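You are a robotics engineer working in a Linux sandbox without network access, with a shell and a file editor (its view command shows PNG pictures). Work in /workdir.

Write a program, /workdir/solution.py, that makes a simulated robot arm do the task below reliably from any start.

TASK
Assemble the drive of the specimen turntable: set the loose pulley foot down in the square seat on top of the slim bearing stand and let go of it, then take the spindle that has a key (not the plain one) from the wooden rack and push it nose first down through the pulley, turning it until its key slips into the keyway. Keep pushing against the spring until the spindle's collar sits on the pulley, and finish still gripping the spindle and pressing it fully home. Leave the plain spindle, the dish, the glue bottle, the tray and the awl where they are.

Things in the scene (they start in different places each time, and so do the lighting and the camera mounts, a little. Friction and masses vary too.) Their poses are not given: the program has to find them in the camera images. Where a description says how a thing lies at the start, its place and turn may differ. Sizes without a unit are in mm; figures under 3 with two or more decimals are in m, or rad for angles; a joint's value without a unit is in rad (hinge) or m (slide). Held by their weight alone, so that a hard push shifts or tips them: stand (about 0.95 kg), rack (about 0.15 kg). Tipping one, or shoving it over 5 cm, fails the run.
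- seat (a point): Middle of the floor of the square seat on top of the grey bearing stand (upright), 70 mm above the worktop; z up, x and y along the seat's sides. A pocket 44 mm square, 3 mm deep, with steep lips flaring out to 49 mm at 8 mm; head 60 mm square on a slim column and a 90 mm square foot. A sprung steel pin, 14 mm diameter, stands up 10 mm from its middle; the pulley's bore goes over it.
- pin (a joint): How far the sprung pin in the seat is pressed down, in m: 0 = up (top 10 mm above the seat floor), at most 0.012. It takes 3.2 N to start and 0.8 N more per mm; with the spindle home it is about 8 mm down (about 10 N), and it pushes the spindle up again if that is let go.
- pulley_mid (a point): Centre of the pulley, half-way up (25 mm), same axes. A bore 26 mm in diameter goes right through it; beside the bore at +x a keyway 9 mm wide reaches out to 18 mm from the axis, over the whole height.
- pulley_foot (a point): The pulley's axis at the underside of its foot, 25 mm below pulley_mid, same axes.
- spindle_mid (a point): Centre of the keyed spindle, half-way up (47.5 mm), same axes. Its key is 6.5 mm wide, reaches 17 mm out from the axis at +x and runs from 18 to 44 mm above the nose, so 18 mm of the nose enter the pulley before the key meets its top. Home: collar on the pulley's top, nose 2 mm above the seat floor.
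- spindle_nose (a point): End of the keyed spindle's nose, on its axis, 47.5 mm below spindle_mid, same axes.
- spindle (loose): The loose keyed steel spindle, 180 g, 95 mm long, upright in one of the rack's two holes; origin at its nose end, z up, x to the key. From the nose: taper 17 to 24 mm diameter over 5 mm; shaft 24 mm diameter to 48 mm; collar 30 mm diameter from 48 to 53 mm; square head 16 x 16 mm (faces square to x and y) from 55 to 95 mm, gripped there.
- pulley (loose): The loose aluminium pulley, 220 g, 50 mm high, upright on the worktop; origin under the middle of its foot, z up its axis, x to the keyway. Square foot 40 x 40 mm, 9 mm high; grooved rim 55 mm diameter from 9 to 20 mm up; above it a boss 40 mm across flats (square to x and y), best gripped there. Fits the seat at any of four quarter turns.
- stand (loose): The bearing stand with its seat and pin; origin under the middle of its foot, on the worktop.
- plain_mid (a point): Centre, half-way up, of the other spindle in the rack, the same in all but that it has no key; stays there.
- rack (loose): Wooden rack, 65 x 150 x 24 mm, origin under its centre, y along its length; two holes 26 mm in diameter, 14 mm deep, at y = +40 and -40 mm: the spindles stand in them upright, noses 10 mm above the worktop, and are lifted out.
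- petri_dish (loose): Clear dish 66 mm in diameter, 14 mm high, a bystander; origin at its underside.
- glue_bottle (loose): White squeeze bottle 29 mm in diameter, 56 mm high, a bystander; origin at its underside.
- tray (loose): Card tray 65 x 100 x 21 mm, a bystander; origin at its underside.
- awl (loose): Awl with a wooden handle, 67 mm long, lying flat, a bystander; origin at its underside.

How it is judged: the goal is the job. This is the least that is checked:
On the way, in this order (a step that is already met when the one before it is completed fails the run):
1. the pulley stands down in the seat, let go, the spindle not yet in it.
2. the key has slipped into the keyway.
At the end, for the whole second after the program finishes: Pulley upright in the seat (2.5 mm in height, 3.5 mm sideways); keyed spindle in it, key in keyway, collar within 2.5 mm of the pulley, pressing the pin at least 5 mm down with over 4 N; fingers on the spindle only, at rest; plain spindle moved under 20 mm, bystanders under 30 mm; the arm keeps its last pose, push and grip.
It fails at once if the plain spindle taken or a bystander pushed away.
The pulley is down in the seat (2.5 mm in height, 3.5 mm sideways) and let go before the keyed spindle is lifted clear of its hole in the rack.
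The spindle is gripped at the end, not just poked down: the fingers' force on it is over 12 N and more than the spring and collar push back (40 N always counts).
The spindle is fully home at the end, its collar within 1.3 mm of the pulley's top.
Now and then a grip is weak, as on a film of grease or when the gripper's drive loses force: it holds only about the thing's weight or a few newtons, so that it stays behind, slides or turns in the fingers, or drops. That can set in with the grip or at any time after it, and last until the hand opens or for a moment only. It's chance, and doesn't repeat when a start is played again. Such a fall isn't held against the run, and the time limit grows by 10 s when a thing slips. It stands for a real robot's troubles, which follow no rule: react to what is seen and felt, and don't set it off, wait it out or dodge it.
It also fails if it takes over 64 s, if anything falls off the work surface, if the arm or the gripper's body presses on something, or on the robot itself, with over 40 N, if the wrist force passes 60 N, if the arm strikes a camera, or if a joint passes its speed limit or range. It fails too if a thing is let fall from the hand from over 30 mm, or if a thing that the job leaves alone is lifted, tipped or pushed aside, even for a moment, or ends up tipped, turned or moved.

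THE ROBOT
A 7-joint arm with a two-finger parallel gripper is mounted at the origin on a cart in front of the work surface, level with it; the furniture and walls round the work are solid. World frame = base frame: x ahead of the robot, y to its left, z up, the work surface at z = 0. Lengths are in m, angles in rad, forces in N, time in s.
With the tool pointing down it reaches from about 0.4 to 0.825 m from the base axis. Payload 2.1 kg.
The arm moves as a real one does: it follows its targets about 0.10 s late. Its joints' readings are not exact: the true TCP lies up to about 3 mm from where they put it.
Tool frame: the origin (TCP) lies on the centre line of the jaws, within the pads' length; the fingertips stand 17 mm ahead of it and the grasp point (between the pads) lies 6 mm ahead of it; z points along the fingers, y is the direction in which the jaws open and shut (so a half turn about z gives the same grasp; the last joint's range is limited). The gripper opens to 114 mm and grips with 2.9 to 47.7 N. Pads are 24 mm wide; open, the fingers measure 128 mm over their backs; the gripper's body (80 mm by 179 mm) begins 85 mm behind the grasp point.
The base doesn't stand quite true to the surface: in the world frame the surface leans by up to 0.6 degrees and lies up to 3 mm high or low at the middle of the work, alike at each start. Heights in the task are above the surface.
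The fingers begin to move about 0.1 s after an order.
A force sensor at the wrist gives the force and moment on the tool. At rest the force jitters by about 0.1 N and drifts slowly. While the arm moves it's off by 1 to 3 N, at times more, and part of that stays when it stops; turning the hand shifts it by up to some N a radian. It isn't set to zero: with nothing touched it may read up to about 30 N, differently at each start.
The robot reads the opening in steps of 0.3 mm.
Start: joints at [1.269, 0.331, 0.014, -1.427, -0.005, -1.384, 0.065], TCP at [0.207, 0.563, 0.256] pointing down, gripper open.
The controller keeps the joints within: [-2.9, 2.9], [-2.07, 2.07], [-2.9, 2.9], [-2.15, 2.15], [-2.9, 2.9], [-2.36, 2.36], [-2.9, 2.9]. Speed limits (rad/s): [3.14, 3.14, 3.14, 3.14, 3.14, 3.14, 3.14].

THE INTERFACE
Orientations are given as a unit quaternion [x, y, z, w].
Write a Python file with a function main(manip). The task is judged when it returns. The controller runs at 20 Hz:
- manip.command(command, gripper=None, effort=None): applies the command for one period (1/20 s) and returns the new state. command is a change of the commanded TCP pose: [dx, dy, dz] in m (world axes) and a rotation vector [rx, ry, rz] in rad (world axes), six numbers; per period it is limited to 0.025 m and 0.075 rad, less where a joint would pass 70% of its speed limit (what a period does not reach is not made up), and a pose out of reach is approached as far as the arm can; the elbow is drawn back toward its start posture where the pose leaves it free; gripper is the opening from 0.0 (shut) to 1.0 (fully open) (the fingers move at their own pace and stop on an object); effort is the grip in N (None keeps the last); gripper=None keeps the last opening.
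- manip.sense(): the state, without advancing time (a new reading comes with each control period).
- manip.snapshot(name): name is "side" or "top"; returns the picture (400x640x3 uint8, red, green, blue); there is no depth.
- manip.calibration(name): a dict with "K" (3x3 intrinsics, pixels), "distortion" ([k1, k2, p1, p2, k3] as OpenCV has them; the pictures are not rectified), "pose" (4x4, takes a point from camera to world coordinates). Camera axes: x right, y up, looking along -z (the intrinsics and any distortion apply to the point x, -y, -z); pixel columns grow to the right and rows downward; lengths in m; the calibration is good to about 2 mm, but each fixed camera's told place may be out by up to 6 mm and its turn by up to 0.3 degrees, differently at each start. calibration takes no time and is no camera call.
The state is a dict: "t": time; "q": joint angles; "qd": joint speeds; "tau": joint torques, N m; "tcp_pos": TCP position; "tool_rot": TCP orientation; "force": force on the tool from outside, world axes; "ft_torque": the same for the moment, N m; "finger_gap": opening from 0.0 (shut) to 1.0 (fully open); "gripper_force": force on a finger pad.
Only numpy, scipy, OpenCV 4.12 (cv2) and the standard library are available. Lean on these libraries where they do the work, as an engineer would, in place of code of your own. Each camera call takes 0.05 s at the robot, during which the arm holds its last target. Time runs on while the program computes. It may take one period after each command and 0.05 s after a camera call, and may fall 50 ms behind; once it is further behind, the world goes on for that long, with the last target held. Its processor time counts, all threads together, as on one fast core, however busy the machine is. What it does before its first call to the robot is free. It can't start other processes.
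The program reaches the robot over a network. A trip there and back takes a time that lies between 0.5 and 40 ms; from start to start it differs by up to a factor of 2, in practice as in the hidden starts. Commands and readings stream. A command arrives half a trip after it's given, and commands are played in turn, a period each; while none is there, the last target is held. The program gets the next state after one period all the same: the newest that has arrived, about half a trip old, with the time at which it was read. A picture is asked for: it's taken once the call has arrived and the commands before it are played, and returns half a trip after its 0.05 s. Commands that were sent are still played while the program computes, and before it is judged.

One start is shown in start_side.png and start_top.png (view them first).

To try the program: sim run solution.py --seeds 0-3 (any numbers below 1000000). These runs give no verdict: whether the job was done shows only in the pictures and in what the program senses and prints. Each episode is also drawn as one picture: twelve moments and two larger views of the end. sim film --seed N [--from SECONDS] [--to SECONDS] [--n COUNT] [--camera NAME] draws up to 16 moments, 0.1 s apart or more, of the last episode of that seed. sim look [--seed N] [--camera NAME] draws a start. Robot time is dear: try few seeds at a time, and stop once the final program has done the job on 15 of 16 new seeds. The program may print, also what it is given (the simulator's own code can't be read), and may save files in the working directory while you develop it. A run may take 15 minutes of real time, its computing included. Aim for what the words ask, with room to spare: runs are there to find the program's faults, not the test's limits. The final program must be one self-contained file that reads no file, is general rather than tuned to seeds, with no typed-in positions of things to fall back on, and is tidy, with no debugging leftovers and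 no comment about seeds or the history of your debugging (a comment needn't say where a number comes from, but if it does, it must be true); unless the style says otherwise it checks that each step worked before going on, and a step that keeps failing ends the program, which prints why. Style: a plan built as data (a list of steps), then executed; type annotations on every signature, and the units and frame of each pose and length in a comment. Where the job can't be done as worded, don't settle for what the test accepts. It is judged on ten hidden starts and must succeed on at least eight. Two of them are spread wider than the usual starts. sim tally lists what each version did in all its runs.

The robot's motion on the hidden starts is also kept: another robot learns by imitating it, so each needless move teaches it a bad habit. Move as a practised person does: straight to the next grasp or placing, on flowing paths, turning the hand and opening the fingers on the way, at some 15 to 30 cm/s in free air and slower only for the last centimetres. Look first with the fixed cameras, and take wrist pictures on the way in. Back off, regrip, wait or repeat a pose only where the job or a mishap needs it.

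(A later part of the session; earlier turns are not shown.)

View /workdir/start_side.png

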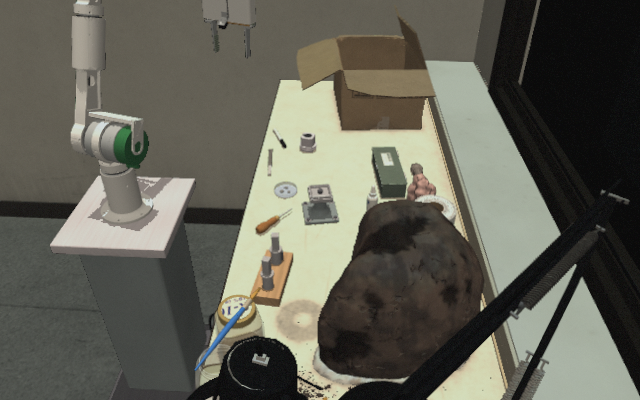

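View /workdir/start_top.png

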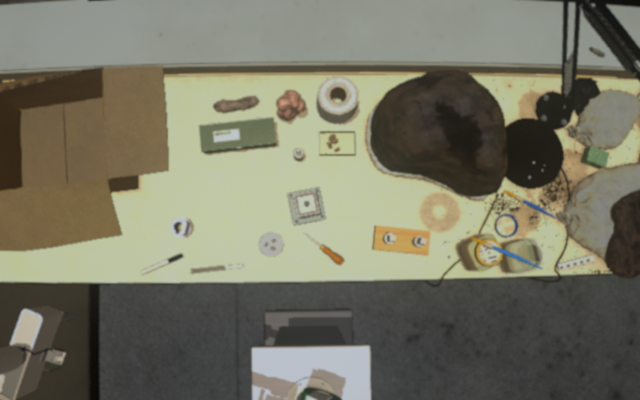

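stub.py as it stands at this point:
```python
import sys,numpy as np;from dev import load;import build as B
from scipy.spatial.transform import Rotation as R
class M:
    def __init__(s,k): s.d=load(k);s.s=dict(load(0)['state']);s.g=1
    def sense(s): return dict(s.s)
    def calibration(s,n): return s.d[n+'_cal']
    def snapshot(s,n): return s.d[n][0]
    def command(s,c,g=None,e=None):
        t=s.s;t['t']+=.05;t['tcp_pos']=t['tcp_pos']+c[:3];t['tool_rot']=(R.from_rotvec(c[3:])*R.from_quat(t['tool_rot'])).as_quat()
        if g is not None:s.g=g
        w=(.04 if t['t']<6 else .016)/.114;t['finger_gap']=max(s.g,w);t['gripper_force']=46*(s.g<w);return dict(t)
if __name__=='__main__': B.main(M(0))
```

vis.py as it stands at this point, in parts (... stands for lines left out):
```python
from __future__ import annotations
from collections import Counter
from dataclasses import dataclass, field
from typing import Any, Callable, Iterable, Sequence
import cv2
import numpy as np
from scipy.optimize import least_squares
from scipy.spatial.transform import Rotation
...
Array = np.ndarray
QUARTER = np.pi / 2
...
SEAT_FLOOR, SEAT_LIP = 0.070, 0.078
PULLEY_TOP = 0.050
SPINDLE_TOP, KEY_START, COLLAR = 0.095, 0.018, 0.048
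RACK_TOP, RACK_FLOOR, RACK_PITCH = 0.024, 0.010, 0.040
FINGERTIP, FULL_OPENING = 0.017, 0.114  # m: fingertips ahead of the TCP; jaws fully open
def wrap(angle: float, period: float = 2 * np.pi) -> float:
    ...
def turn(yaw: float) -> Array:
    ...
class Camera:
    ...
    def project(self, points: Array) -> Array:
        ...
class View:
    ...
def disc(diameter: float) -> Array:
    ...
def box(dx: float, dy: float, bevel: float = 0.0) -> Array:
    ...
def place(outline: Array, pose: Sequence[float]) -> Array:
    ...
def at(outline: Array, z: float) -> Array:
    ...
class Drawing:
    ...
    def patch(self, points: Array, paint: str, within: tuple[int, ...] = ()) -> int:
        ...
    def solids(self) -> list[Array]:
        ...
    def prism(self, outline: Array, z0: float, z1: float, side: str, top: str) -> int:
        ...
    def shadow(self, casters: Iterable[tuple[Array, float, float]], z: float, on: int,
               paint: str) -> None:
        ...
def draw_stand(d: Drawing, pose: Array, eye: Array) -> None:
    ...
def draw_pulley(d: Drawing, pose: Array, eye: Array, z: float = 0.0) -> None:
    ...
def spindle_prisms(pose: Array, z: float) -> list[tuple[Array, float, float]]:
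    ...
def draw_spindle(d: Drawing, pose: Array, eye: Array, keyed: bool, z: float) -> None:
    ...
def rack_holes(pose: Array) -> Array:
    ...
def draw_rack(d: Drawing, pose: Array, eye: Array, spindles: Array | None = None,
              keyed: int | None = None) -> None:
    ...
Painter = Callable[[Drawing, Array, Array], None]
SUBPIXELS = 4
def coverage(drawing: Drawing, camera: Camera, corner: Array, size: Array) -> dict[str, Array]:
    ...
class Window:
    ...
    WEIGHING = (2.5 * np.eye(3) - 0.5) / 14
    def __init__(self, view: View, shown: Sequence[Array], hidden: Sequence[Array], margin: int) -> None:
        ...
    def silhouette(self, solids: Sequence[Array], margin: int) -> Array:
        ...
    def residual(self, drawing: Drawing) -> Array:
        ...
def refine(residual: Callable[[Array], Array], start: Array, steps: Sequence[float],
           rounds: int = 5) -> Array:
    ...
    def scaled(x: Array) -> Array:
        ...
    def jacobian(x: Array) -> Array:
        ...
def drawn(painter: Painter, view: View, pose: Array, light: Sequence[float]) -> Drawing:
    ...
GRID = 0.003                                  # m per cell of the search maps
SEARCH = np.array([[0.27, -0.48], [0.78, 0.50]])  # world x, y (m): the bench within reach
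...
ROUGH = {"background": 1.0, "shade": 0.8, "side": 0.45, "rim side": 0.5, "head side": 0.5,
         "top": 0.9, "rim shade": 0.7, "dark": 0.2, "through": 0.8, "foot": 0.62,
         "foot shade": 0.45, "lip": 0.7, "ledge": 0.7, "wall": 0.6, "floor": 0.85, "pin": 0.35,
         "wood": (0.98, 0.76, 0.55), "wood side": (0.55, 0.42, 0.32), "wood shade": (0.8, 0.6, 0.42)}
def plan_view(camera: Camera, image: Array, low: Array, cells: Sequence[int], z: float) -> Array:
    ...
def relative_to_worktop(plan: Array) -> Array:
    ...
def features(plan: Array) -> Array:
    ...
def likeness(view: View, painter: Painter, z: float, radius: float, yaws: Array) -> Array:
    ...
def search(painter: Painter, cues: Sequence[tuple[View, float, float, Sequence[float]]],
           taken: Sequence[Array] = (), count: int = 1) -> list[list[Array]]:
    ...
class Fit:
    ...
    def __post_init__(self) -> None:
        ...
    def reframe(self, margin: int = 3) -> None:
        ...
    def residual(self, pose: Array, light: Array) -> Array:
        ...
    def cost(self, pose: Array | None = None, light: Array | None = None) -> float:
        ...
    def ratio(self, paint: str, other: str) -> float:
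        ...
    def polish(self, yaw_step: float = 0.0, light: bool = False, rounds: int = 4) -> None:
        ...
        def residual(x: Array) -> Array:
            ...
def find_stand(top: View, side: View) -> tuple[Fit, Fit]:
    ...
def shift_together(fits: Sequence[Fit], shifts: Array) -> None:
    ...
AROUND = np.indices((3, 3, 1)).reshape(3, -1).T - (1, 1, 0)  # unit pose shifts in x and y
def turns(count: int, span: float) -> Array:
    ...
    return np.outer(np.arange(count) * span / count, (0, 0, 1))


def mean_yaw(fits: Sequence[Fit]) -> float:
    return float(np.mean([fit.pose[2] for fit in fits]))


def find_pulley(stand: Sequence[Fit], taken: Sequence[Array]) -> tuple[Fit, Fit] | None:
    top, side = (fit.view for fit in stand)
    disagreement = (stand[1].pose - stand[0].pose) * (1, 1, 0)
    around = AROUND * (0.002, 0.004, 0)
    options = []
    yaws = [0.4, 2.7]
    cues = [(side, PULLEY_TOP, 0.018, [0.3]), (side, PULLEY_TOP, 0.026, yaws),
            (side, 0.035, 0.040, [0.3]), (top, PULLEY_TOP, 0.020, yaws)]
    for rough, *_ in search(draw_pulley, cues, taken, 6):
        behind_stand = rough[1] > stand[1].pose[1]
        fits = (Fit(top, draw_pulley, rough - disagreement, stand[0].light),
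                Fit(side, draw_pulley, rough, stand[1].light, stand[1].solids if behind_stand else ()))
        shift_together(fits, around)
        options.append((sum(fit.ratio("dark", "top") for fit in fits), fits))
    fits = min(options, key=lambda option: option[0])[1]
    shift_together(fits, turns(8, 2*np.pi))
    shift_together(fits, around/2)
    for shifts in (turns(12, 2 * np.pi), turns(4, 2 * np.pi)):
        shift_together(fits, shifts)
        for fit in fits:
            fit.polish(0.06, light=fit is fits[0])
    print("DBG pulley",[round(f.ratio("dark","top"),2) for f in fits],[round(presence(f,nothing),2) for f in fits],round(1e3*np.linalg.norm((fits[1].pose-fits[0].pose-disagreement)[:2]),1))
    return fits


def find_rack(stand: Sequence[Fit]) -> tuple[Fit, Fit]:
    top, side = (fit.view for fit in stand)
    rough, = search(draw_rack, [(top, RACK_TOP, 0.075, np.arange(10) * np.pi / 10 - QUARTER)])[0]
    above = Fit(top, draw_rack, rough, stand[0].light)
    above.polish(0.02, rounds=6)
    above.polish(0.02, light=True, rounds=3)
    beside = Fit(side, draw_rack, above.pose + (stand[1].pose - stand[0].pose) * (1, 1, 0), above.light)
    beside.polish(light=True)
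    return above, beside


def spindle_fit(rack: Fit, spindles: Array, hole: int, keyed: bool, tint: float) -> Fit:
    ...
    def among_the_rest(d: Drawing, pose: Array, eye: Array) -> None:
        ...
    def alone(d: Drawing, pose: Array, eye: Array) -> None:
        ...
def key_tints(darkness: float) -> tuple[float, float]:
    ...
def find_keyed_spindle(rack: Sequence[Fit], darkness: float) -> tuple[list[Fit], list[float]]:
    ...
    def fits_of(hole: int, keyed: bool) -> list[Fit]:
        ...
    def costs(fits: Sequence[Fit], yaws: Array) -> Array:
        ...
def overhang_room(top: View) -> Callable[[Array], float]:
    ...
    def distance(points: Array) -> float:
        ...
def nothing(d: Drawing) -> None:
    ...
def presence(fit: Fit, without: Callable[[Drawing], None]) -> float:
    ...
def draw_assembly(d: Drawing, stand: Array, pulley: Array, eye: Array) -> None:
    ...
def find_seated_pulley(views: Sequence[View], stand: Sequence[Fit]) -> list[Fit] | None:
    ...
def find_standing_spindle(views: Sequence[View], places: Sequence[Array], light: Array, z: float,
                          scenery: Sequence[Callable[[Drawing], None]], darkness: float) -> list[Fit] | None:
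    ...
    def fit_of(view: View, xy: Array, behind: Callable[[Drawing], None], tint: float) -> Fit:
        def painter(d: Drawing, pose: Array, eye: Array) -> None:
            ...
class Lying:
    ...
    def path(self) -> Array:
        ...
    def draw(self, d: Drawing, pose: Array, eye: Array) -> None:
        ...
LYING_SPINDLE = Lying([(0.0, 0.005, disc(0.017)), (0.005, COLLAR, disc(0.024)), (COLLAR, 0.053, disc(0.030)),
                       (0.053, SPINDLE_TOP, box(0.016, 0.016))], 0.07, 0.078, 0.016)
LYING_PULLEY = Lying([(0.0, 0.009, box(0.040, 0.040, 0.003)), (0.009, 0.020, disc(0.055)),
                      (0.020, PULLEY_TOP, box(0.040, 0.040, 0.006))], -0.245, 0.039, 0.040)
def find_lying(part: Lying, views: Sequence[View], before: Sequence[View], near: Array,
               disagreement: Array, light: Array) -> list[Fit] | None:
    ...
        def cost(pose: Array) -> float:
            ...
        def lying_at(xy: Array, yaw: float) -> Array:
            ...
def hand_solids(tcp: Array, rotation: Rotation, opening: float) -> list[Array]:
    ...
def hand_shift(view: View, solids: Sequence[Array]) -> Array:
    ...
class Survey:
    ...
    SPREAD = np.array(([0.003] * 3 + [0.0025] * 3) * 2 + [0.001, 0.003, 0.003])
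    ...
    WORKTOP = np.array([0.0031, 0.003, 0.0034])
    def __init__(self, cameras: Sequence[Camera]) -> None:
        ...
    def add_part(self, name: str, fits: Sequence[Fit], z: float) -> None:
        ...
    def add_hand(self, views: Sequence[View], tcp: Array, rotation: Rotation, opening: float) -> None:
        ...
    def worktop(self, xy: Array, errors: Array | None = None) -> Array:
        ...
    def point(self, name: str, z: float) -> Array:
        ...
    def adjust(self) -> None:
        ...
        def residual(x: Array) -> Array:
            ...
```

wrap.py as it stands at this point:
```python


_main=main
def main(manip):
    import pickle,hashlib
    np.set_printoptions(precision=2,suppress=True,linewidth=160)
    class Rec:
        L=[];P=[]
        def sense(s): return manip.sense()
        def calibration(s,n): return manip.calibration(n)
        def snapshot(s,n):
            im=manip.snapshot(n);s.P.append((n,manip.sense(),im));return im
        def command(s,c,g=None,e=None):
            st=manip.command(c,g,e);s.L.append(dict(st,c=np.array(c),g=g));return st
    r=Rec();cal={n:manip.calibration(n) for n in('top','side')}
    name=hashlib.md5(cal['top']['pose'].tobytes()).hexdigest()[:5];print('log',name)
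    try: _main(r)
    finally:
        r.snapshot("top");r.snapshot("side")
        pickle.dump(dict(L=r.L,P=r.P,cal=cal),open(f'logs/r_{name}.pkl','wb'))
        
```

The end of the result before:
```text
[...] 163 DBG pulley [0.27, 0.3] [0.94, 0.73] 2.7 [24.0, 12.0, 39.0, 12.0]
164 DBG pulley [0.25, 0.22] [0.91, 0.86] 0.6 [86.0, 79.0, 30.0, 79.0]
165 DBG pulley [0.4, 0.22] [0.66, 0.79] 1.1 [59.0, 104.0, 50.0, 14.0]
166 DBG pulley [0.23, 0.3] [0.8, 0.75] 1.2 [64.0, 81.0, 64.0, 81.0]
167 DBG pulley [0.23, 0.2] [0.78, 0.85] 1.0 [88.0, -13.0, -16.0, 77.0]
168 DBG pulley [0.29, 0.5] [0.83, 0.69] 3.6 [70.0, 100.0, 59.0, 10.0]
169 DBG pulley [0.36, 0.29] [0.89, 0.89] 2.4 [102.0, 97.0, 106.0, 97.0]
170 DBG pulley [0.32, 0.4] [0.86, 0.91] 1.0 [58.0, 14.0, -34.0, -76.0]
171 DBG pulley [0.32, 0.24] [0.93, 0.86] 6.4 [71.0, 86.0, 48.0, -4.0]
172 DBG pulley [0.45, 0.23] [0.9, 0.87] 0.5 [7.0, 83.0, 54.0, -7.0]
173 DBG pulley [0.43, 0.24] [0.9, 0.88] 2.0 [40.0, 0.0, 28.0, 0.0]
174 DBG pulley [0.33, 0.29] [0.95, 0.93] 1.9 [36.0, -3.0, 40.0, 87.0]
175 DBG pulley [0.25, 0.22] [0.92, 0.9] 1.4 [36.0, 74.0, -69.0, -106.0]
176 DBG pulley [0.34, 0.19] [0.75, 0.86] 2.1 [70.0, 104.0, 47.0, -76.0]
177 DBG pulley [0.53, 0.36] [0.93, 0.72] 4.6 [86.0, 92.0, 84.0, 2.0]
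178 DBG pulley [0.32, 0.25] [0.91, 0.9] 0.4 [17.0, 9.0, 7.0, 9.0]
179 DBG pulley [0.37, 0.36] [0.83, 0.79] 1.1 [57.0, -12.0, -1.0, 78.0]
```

```bash
cd /workdir; python - <<'E'
s=open('vis.py').read()
a=s.index("def find_pulley(");b=s.index("def find_rack(")
s=s[:a]+'''def find_pulley(stand: Sequence[Fit], taken: Sequence[Array]) -> list[Fit] | None:
    """The pulley in each view if it stands on the worktop, away from the world x, y (m) in `taken`."""
    top, side = (fit.view for fit in stand)
    disagreement = (stand[1].pose - stand[0].pose) * (1, 1, 0)
    around = AROUND * (0.002, 0.004, 0)

    def rough_fits(pose: Array) -> list[Fit]:
        behind_stand = pose[1] > stand[1].pose[1]
        fits = [Fit(top, draw_pulley, pose - disagreement, stand[0].light),
                Fit(side, draw_pulley, pose, stand[1].light, stand[1].solids if behind_stand else ())]
        shift_together(fits, around)
        return fits

    yaws = [0.4, 2.7]
    bore = (side, PULLEY_TOP, 0.018, [0.3])
    outline = [(side, PULLEY_TOP, 0.026, yaws), (side, 0.035, 0.040, [0.3]), (top, PULLEY_TOP, 0.020, yaws)]
    # A shadow's edge across the pulley spoils its outline, but seldom the look of its bore.
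    for cues, count in (([bore] + outline, 5), ([bore, (top, PULLEY_TOP, 0.020, turns(8, 2 * np.pi)[:, 2])], 15)):
        fits = min((rough_fits(poses[0]) for poses in search(draw_pulley, cues, taken, count)),
                   key=lambda fits: sum(fit.ratio("dark", "top") for fit in fits))
        shift_together(fits, turns(8, 2 * np.pi))
        shift_together(fits, around / 2)
        for shifts in (turns(12, 2 * np.pi), turns(4, 2 * np.pi)):
            shift_together(fits, shifts)
            for fit in fits:
                fit.polish(0.06, light=fit is fits[0])
        print("DBG pulley",[round(f.ratio("dark","top"),2) for f in fits],[round(presence(f,nothing),2) for f in fits],round(1e3*np.linalg.norm((fits[1].pose-fits[0].pose-disagreement)[:2]),1))
        if all(fit.ratio("dark", "top") < 0.62 and presence(fit, nothing) > 0.33 for fit in fits):
            return fits
    return None


'''+s[b:]
open('vis.py','w').write(s)
s=open('wrap.py').read()
s=s.replace("            st=manip.command(c,g,e)","""            if g is not None: s.g=g
            st=manip.sense()
            if DROP and s.n is None and s.g==0 and st['gripper_force']>40 and abs(st['finger_gap']*114-DROP[0])<3: s.n=0
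            if s.n is not None:
                s.n+=1;k=DROP[1]+int(name,16)%DROP[2]
                if s.n==k: print('INJECT',k,st['tcp_pos']);g=(DROP[0]+3)/114
                if s.n==k+3: g=0.
            st=manip.command(c,g,e)""").replace("L=[];P=[]","L=[];P=[];n=None;g=1")
open('wrap.py','w').write(s)
E
cat > mk.sh <<'E'
cat vis.py ctl.py > build.py; (cat build.py; echo "DROP=${1:-None}"; cat wrap.py) > trial.py
E
sh mk.sh; python -c "
import stub,build as B
j=B.Job(stub.M(132));j.find_parts();print(j.survey.places)"; sim run trial.py --seeds 20-25 | grep -vE "drawn"; sim tally | tail -2
```

```text
DBG pulley [0.7, 0.61] [0.35, 0.17] 10.5
DBG pulley [0.29, 0.34] [0.36, 0.45] 2.5
{'stand': array([0.47939171, 0.11681119]), 'spindle': array([ 0.45476633, -0.10777921]), 'pulley': array([0.49479013, 0.24608863])}
seed 20: ran (17.57 s, 1.08 s of it while the program computed)
  peaks (forces smoothed over 0.04 s; joint_speed as a share of its limit): {'wrist_N': 13.54, 'joint_speed': 0.28}
  printed:
    log 5d086
    DBG pulley [0.33, 0.42] [0.96, 0.72] 0.6
    DBG seat 0.1 [-3.79  1.01 11.36]
    DBG home -1.0 0.007934023271239238 [ 0.19  0.65 14.53] 46.00524694410581
    Done: the spindle is held fully home.
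seed 21: ran (17.12 s, 0.74 s of it while the program computed)
  peaks (forces smoothed over 0.04 s; joint_speed as a share of its limit): {'wrist_N': 14.95, 'joint_speed': 0.42}
  printed:
    log b5df0
    DBG pulley [0.43, 0.24] [0.85, 0.91] 1.2
    DBG seat 0.2 [-0.12  0.45 11.34]
    DBG home -0.5 0.007620970636383756 [-0.83  0.32 14.94] 45.68072855472565
    Done: the spindle is held fully home.
seed 22: ran (16.42 s, 0.89 s of it while the program computed)
  peaks (forces smoothed over 0.04 s; joint_speed as a share of its limit): {'wrist_N': 13.72, 'joint_speed': 0.21}
  printed:
    log 18587
    DBG pulley [0.22, 0.37] [0.76, 0.91] 5.0
    DBG seat 0.3 [-1.67  0.7  11.83]
    DBG home -0.8 0.007673225042158838 [-1.36  0.91 15.2 ] 45.60272444039583
    Done: the spindle is held fully home.
seed 23: ran (17.11 s, 0.78 s of it while the program computed)
  peaks (forces smoothed over 0.04 s; joint_speed as a share of its limit): {'wrist_N': 13.79, 'joint_speed': 0.22}
  printed:
    log c8bb8
    DBG pulley [0.28, 0.24] [0.83, 0.85] 2.4
    DBG seat 0.4 [-0.67  0.86  9.92]
    DBG home -0.6 0.007698615813409609 [-1.31  0.94 14.4 ] 45.62485026195645
    Done: the spindle is held fully home.
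seed 24: ran (21.13 s, 1.45 s of it while the program computed)
  peaks (forces smoothed over 0.04 s; joint_speed as a share of its limit): {'wrist_N': 16.5, 'joint_speed': 0.6}
  printed:
    log 32305
    DBG pulley [0.28, 0.2] [0.8, 0.84] 0.3
    DBG seat 0.4 [-0.09  0.84  9.62]
    DBG home -2.7 0.010844768160914342 [-0.24 -0.21 13.71] 19.871389097024803
    17.4 s, press the spindle home: the grip on the spindle is weak.
    DBG home 0.3 0.007459317930441189 [-1.96  0.61 14.5 ] 45.69990689104543
    Done: the spindle is held fully home.
seed 25: ran (16.68 s, 1.21 s of it while the program computed)
  peaks (forces smoothed over 0.04 s; joint_speed as a share of its limit): {'wrist_N': 13.9, 'joint_speed': 0.29}
  printed:
    log 9540a
    DBG pulley [0.44, 0.36] [0.78, 0.73] 3.4
    DBG seat 0.2 [0.01 0.83 6.19]
    DBG home -0.4 0.007833253067874107 [-1.32  0.8  14.72] 45.62932055443525
    Done: the spindle is held fully home.
6 run
version 8, trial.py: 6 runs, on seeds 20-25; peak wrist force 16 N, highest fall 0 mm, largest shift of a thing to be left alone 1 mm
The program as it stands hasn't run.
```

```bash
cd /workdir; sh mk.sh "(16,20,18)"; sim run trial.py --seeds 20-22 | grep -vE "peaks"; sh mk.sh "(40,15,14)"; sim run trial.py --seeds 23-25 | grep -vE "peaks"
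```

```text
seed 20: ran (17.22 s, 1.82 s of it while the program computed)
  printed:
    log 5d086
    DBG pulley [0.33, 0.42] [0.96, 0.72] 0.6
    DBG seat 0.1 [-3.76  1.24 11.54]
    INJECT 22 [ 0.48 -0.26  0.21]
    12.3 s, carry the spindle: the spindle slipped out of the fingers.
    DBG standing 0.01 [0.47899117349250986, -0.07041782422737697]
    DBG standing 0.10200000000000001 [-0.30028477305655743, -1.7508689496491932]
    DBG standing 0.08000000000000002 [-0.34064057218654376, -1.816586472048114]
    DBG lying [ 0.52 -0.12] [0.07944257988723169, 0.08849381848007376] [array([ 0.52, -0.1 ,  7.54]), array([ 0.53, -0.1 ,  7.61])]
    DBG lying [ 0.48 -0.27] [0.1139196874682028, 0.0374587930010849] [array([ 0.51, -0.27,  5.81]), array([ 0.51, -0.27,  5.76])]
    DBG lying [ 0.5  -0.07] [0.09079120682224717, 0.017680790792511503] [array([ 0.49, -0.04,  2.13]), array([ 0.49, -0.04,  2.13])]
    15.8 s, look for the spindle: the spindle is neither upright nor lying free on the worktop.
    Giving up: there is no remedy for that.
seed 21: ran (21.61 s, 1.97 s of it while the program computed)
  printed:
    log b5df0
    DBG pulley [0.43, 0.24] [0.85, 0.91] 1.2
    DBG seat -1.4 [-0.54  0.02  6.44]
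    INJECT 34 [ 0.49 -0.01  0.21]
    13.0 s, carry the spindle: the spindle slipped out of the fingers.
    DBG standing 0.01 [0.34287651413892173, -1.2560817527228667]
    DBG standing 0.10200000000000001 [-0.6751819336105751, -5.301997858552141]
    DBG standing 0.08000000000000002 [-1.1768179614725667, -3.4898209339904334]
    DBG lying [ 0.49 -0.06] [0.5568196241004673, 0.3854981285256627] [array([ 0.44, -0.06,  3.09]), array([ 0.43, -0.07,  3.14])]
    DBG lying [0.52 0.24] [0.12107359199217516, 0.12971250393161993] [array([0.53, 0.18, 5.12]), array([0.52, 0.17, 5.  ])]
    DBG lying [ 0.44 -0.07] [0.14286687570051604, 0.4531194319919778] [array([ 0.45, -0.05,  1.57]), array([ 0.43, -0.06,  1.62])]
    20.2 s, stand the spindle up: the hand cannot get down to the lying spindle.
    Giving up: there is no remedy for that.
seed 22: ran (17.37 s, 1.78 s of it while the program computed)
  printed:
    log 18587
    DBG pulley [0.22, 0.37] [0.76, 0.91] 5.0
    DBG seat 0.3 [-1.48  0.8  12.05]
    INJECT 37 [0.54 0.   0.2 ]
    12.4 s, turn the key into the keyway: the spindle slipped out of the fingers.
    DBG standing 0.01 [0.2744442337259452, -0.8871691679197209]
    DBG standing 0.10200000000000001 [0.024108034868159267, 0.3377743786458367]
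    DBG standing 0.08000000000000002 [0.1835043782608804, 0.6588421512619922]
    DBG lying [0.42 0.18] [0.09053798477073471, 0.07222547791631706] [array([0.41, 0.21, 2.62]), array([0.4 , 0.22, 2.59])]
    DBG lying [0.36 0.18] [0.061535965802938186, 0.20649912859595587] [array([0.35, 0.2 , 2.09]), array([0.34, 0.21, 2.23])]
    DBG lying [ 0.45 -0.16] [0.004196789683563407, 0.22388107355081655] [array([ 0.47, -0.14,  7.35]), array([ 0.47, -0.14,  7.37])]
    16.0 s, look for the spindle: the spindle is neither upright nor lying free on the worktop.
    Giving up: there is no remedy for that.
seed 20 drawn, picture: /workdir/pics/film_43_20.png
seed 21 drawn, picture: /workdir/pics/film_43_21.png
seed 22 drawn, picture: /workdir/pics/film_43_22.png
3 run
seed 23: ran (24.52 s, 1.58 s of it while the program computed)
  printed:
    log c8bb8
    DBG pulley [0.28, 0.24] [0.83, 0.85] 2.4
    INJECT 23 [0.5  0.21 0.14]
    5.7 s, carry the pulley: the pulley slipped out of the fingers.
    DBG seated -0.08516022889116437 [np.float64(0.00042911663437732704), np.float64(0.007403779268708542)] 1.0264449631180057
    DBG pulley [0.33, 0.22] [0.84, 0.92] 1.3
    DBG seat 0.2 [-1.48  1.31  9.91]
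    DBG home -0.5 0.007656890525075427 [-0.94  0.34 14.04] 45.5841408111155
    Done: the spindle is held fully home.
seed 24: ran (11.77 s, 2.3 s of it while the program computed)
  printed:
    log 32305
    DBG pulley [0.28, 0.2] [0.8, 0.84] 0.3
    INJECT 26 [0.52 0.07 0.14]
    6.1 s, carry the pulley: the pulley slipped out of the fingers.
    DBG seated -0.0632770253370245 [np.float64(0.0013891249525864564), np.float64(0.0012230541961642965)] 0.8540251641951722
    DBG pulley [0.73, 0.63] [0.26, 0.29] 1.8
    DBG pulley [0.25, 0.79] [0.42, 0.13] 9.2
    DBG lying [0.45 0.11] [0.18520121067900597, 0.3553677585709295] [array([0.45, 0.14, 1.34]), array([0.46, 0.12, 1.33])]
    DBG lying [0.54 0.17] [0.18578216575082807, 0.3607498235133699] [array([0.54, 0.18, 2.99]), array([0.54, 0.17, 3.21])]
    DBG lying [0.35 0.17] [0.3383805838943411, 0.1498836659853784] [array([0.36, 0.17, 1.38]), array([0.36, 0.15, 1.3 ])]
    10.4 s, look for the pulley: the pulley is neither upright nor lying free on the worktop.
    Giving up: there is no remedy for that.
seed 25: ran (45.58 s, 6.84 s of it while the program computed)
  printed:
    log 9540a
    DBG pulley [0.44, 0.36] [0.78, 0.73] 3.4
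    INJECT 15 [0.43 0.21 0.11]
    5.3 s, carry the pulley: the pulley slipped out of the fingers.
    DBG seated -0.42683469697221765 [np.float64(0.0006035703748086767), np.float64(0.0010692356380127895)] 1.106255000876307
    DBG pulley [1.0, 0.83] [0.48, 0.14] 2.0
    DBG pulley [0.9, 0.69] [0.44, 0.32] 1.4
    DBG lying [0.41 0.24] [0.6894876938730188, 0.6632819878611029] [array([0.42, 0.26, 1.57]), array([0.43, 0.27, 1.56])]
    DBG lying [0.41 0.19] [0.04936038303184642, 0.3945843460473173] [array([0.41, 0.2 , 0.87]), array([0.43, 0.21, 0.62])]
    DBG lying [0.44 0.34] [0.1500715584612501, 0.486498545295884] [array([0.44, 0.31, 4.22]), array([0.46, 0.32, 4.04])]
    DBG pinch 0.04048937819270741
    DBG seated -0.4861397181610674 [np.float64(0.0004558735010440984), np.float64(0.0019817001385241907)] 1.129899460073814
    DBG pulley [1.03, 0.59] [0.64, 0.32] 5.3
    DBG pulley [0.67, 0.57] [0.37, 0.15] 5.9
    DBG lying [0.4  0.17] [0.6540855113653556, 0.6940220493482658] [array([0.41, 0.2 , 7.85]), array([0.42, 0.21, 7.83])]
    DBG lying [0.44 0.28] [0.3937128807907607, 0.4749656128365082] [array([0.44, 0.26, 9.16]), array([0.45, 0.28, 9.21])]
    DBG lying [0.43 0.33] [0.17440187684377706, 0.049418666104887876] [array([0.43, 0.32, 4.93]), array([0.44, 0.33, 5.05])]
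    DBG pinch 0.041063695613880576
    DBG seated -1.1404025197443532 [np.float64(0.0), np.float64(0.0017386899737763997)] 1.0134075647609133
    DBG pulley [1.58, 1.19] [0.24, 0.54] 3.4
    DBG pulley [0.63, 0.6] [0.41, 0.29] 3.4
    DBG lying [0.42 0.21] [0.5081171026601732, 0.37474880879037864] [array([ 0.41,  0.25, 14.07]), array([ 0.42,  0.27, 13.94])]
    DBG lying [0.4  0.12] [0.6108030449996311, 0.7264656846603685] [array([0.42, 0.13, 1.55]), array([0.42, 0.15, 1.55])]
    DBG lying [0.36 0.05] [0.339493022366415, 0.2433273286125136] [array([0.38, 0.07, 6.56]), array([0.4 , 0.08, 6.57])]
    DBG pinch 0.040776536903294
    DBG seated -0.9136079568964945 [np.float64(0.0008264425750725509), np.float64(0.0029234755571124434)] 1.0139538391493013
    DBG pulley [2.05, 0.76] [0.1, 0.43] 2.7
    DBG pulley [-1.95, 0.69] [0.2, 0.42] 8.1
    DBG lying [0.41 0.06] [0.5022156712431469, 0.6233345878098289] [array([0.42, 0.07, 1.48]), array([0.42, 0.09, 1.57])]
    DBG lying [0.42 0.21] [0.3511914876758655, 0.3286270910472111] [array([0.43, 0.16, 4.79]), array([0.44, 0.18, 4.74])]
    DBG lying [0.36 0.06] [0.30774596245544505, 0.20634767402764254] [array([0.37, 0.07, 6.54]), array([0.38, 0.09, 6.49])]
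    44.2 s, stand the pulley up: the hand cannot get down to the lying pulley.
    Giving up: there is no remedy for that.
seed 23 drawn, picture: /workdir/pics/film_46_23.png
seed 24 drawn, picture: /workdir/pics/film_46_24.png
seed 25 drawn, picture: /workdir/pics/film_46_25.png
3 run
```

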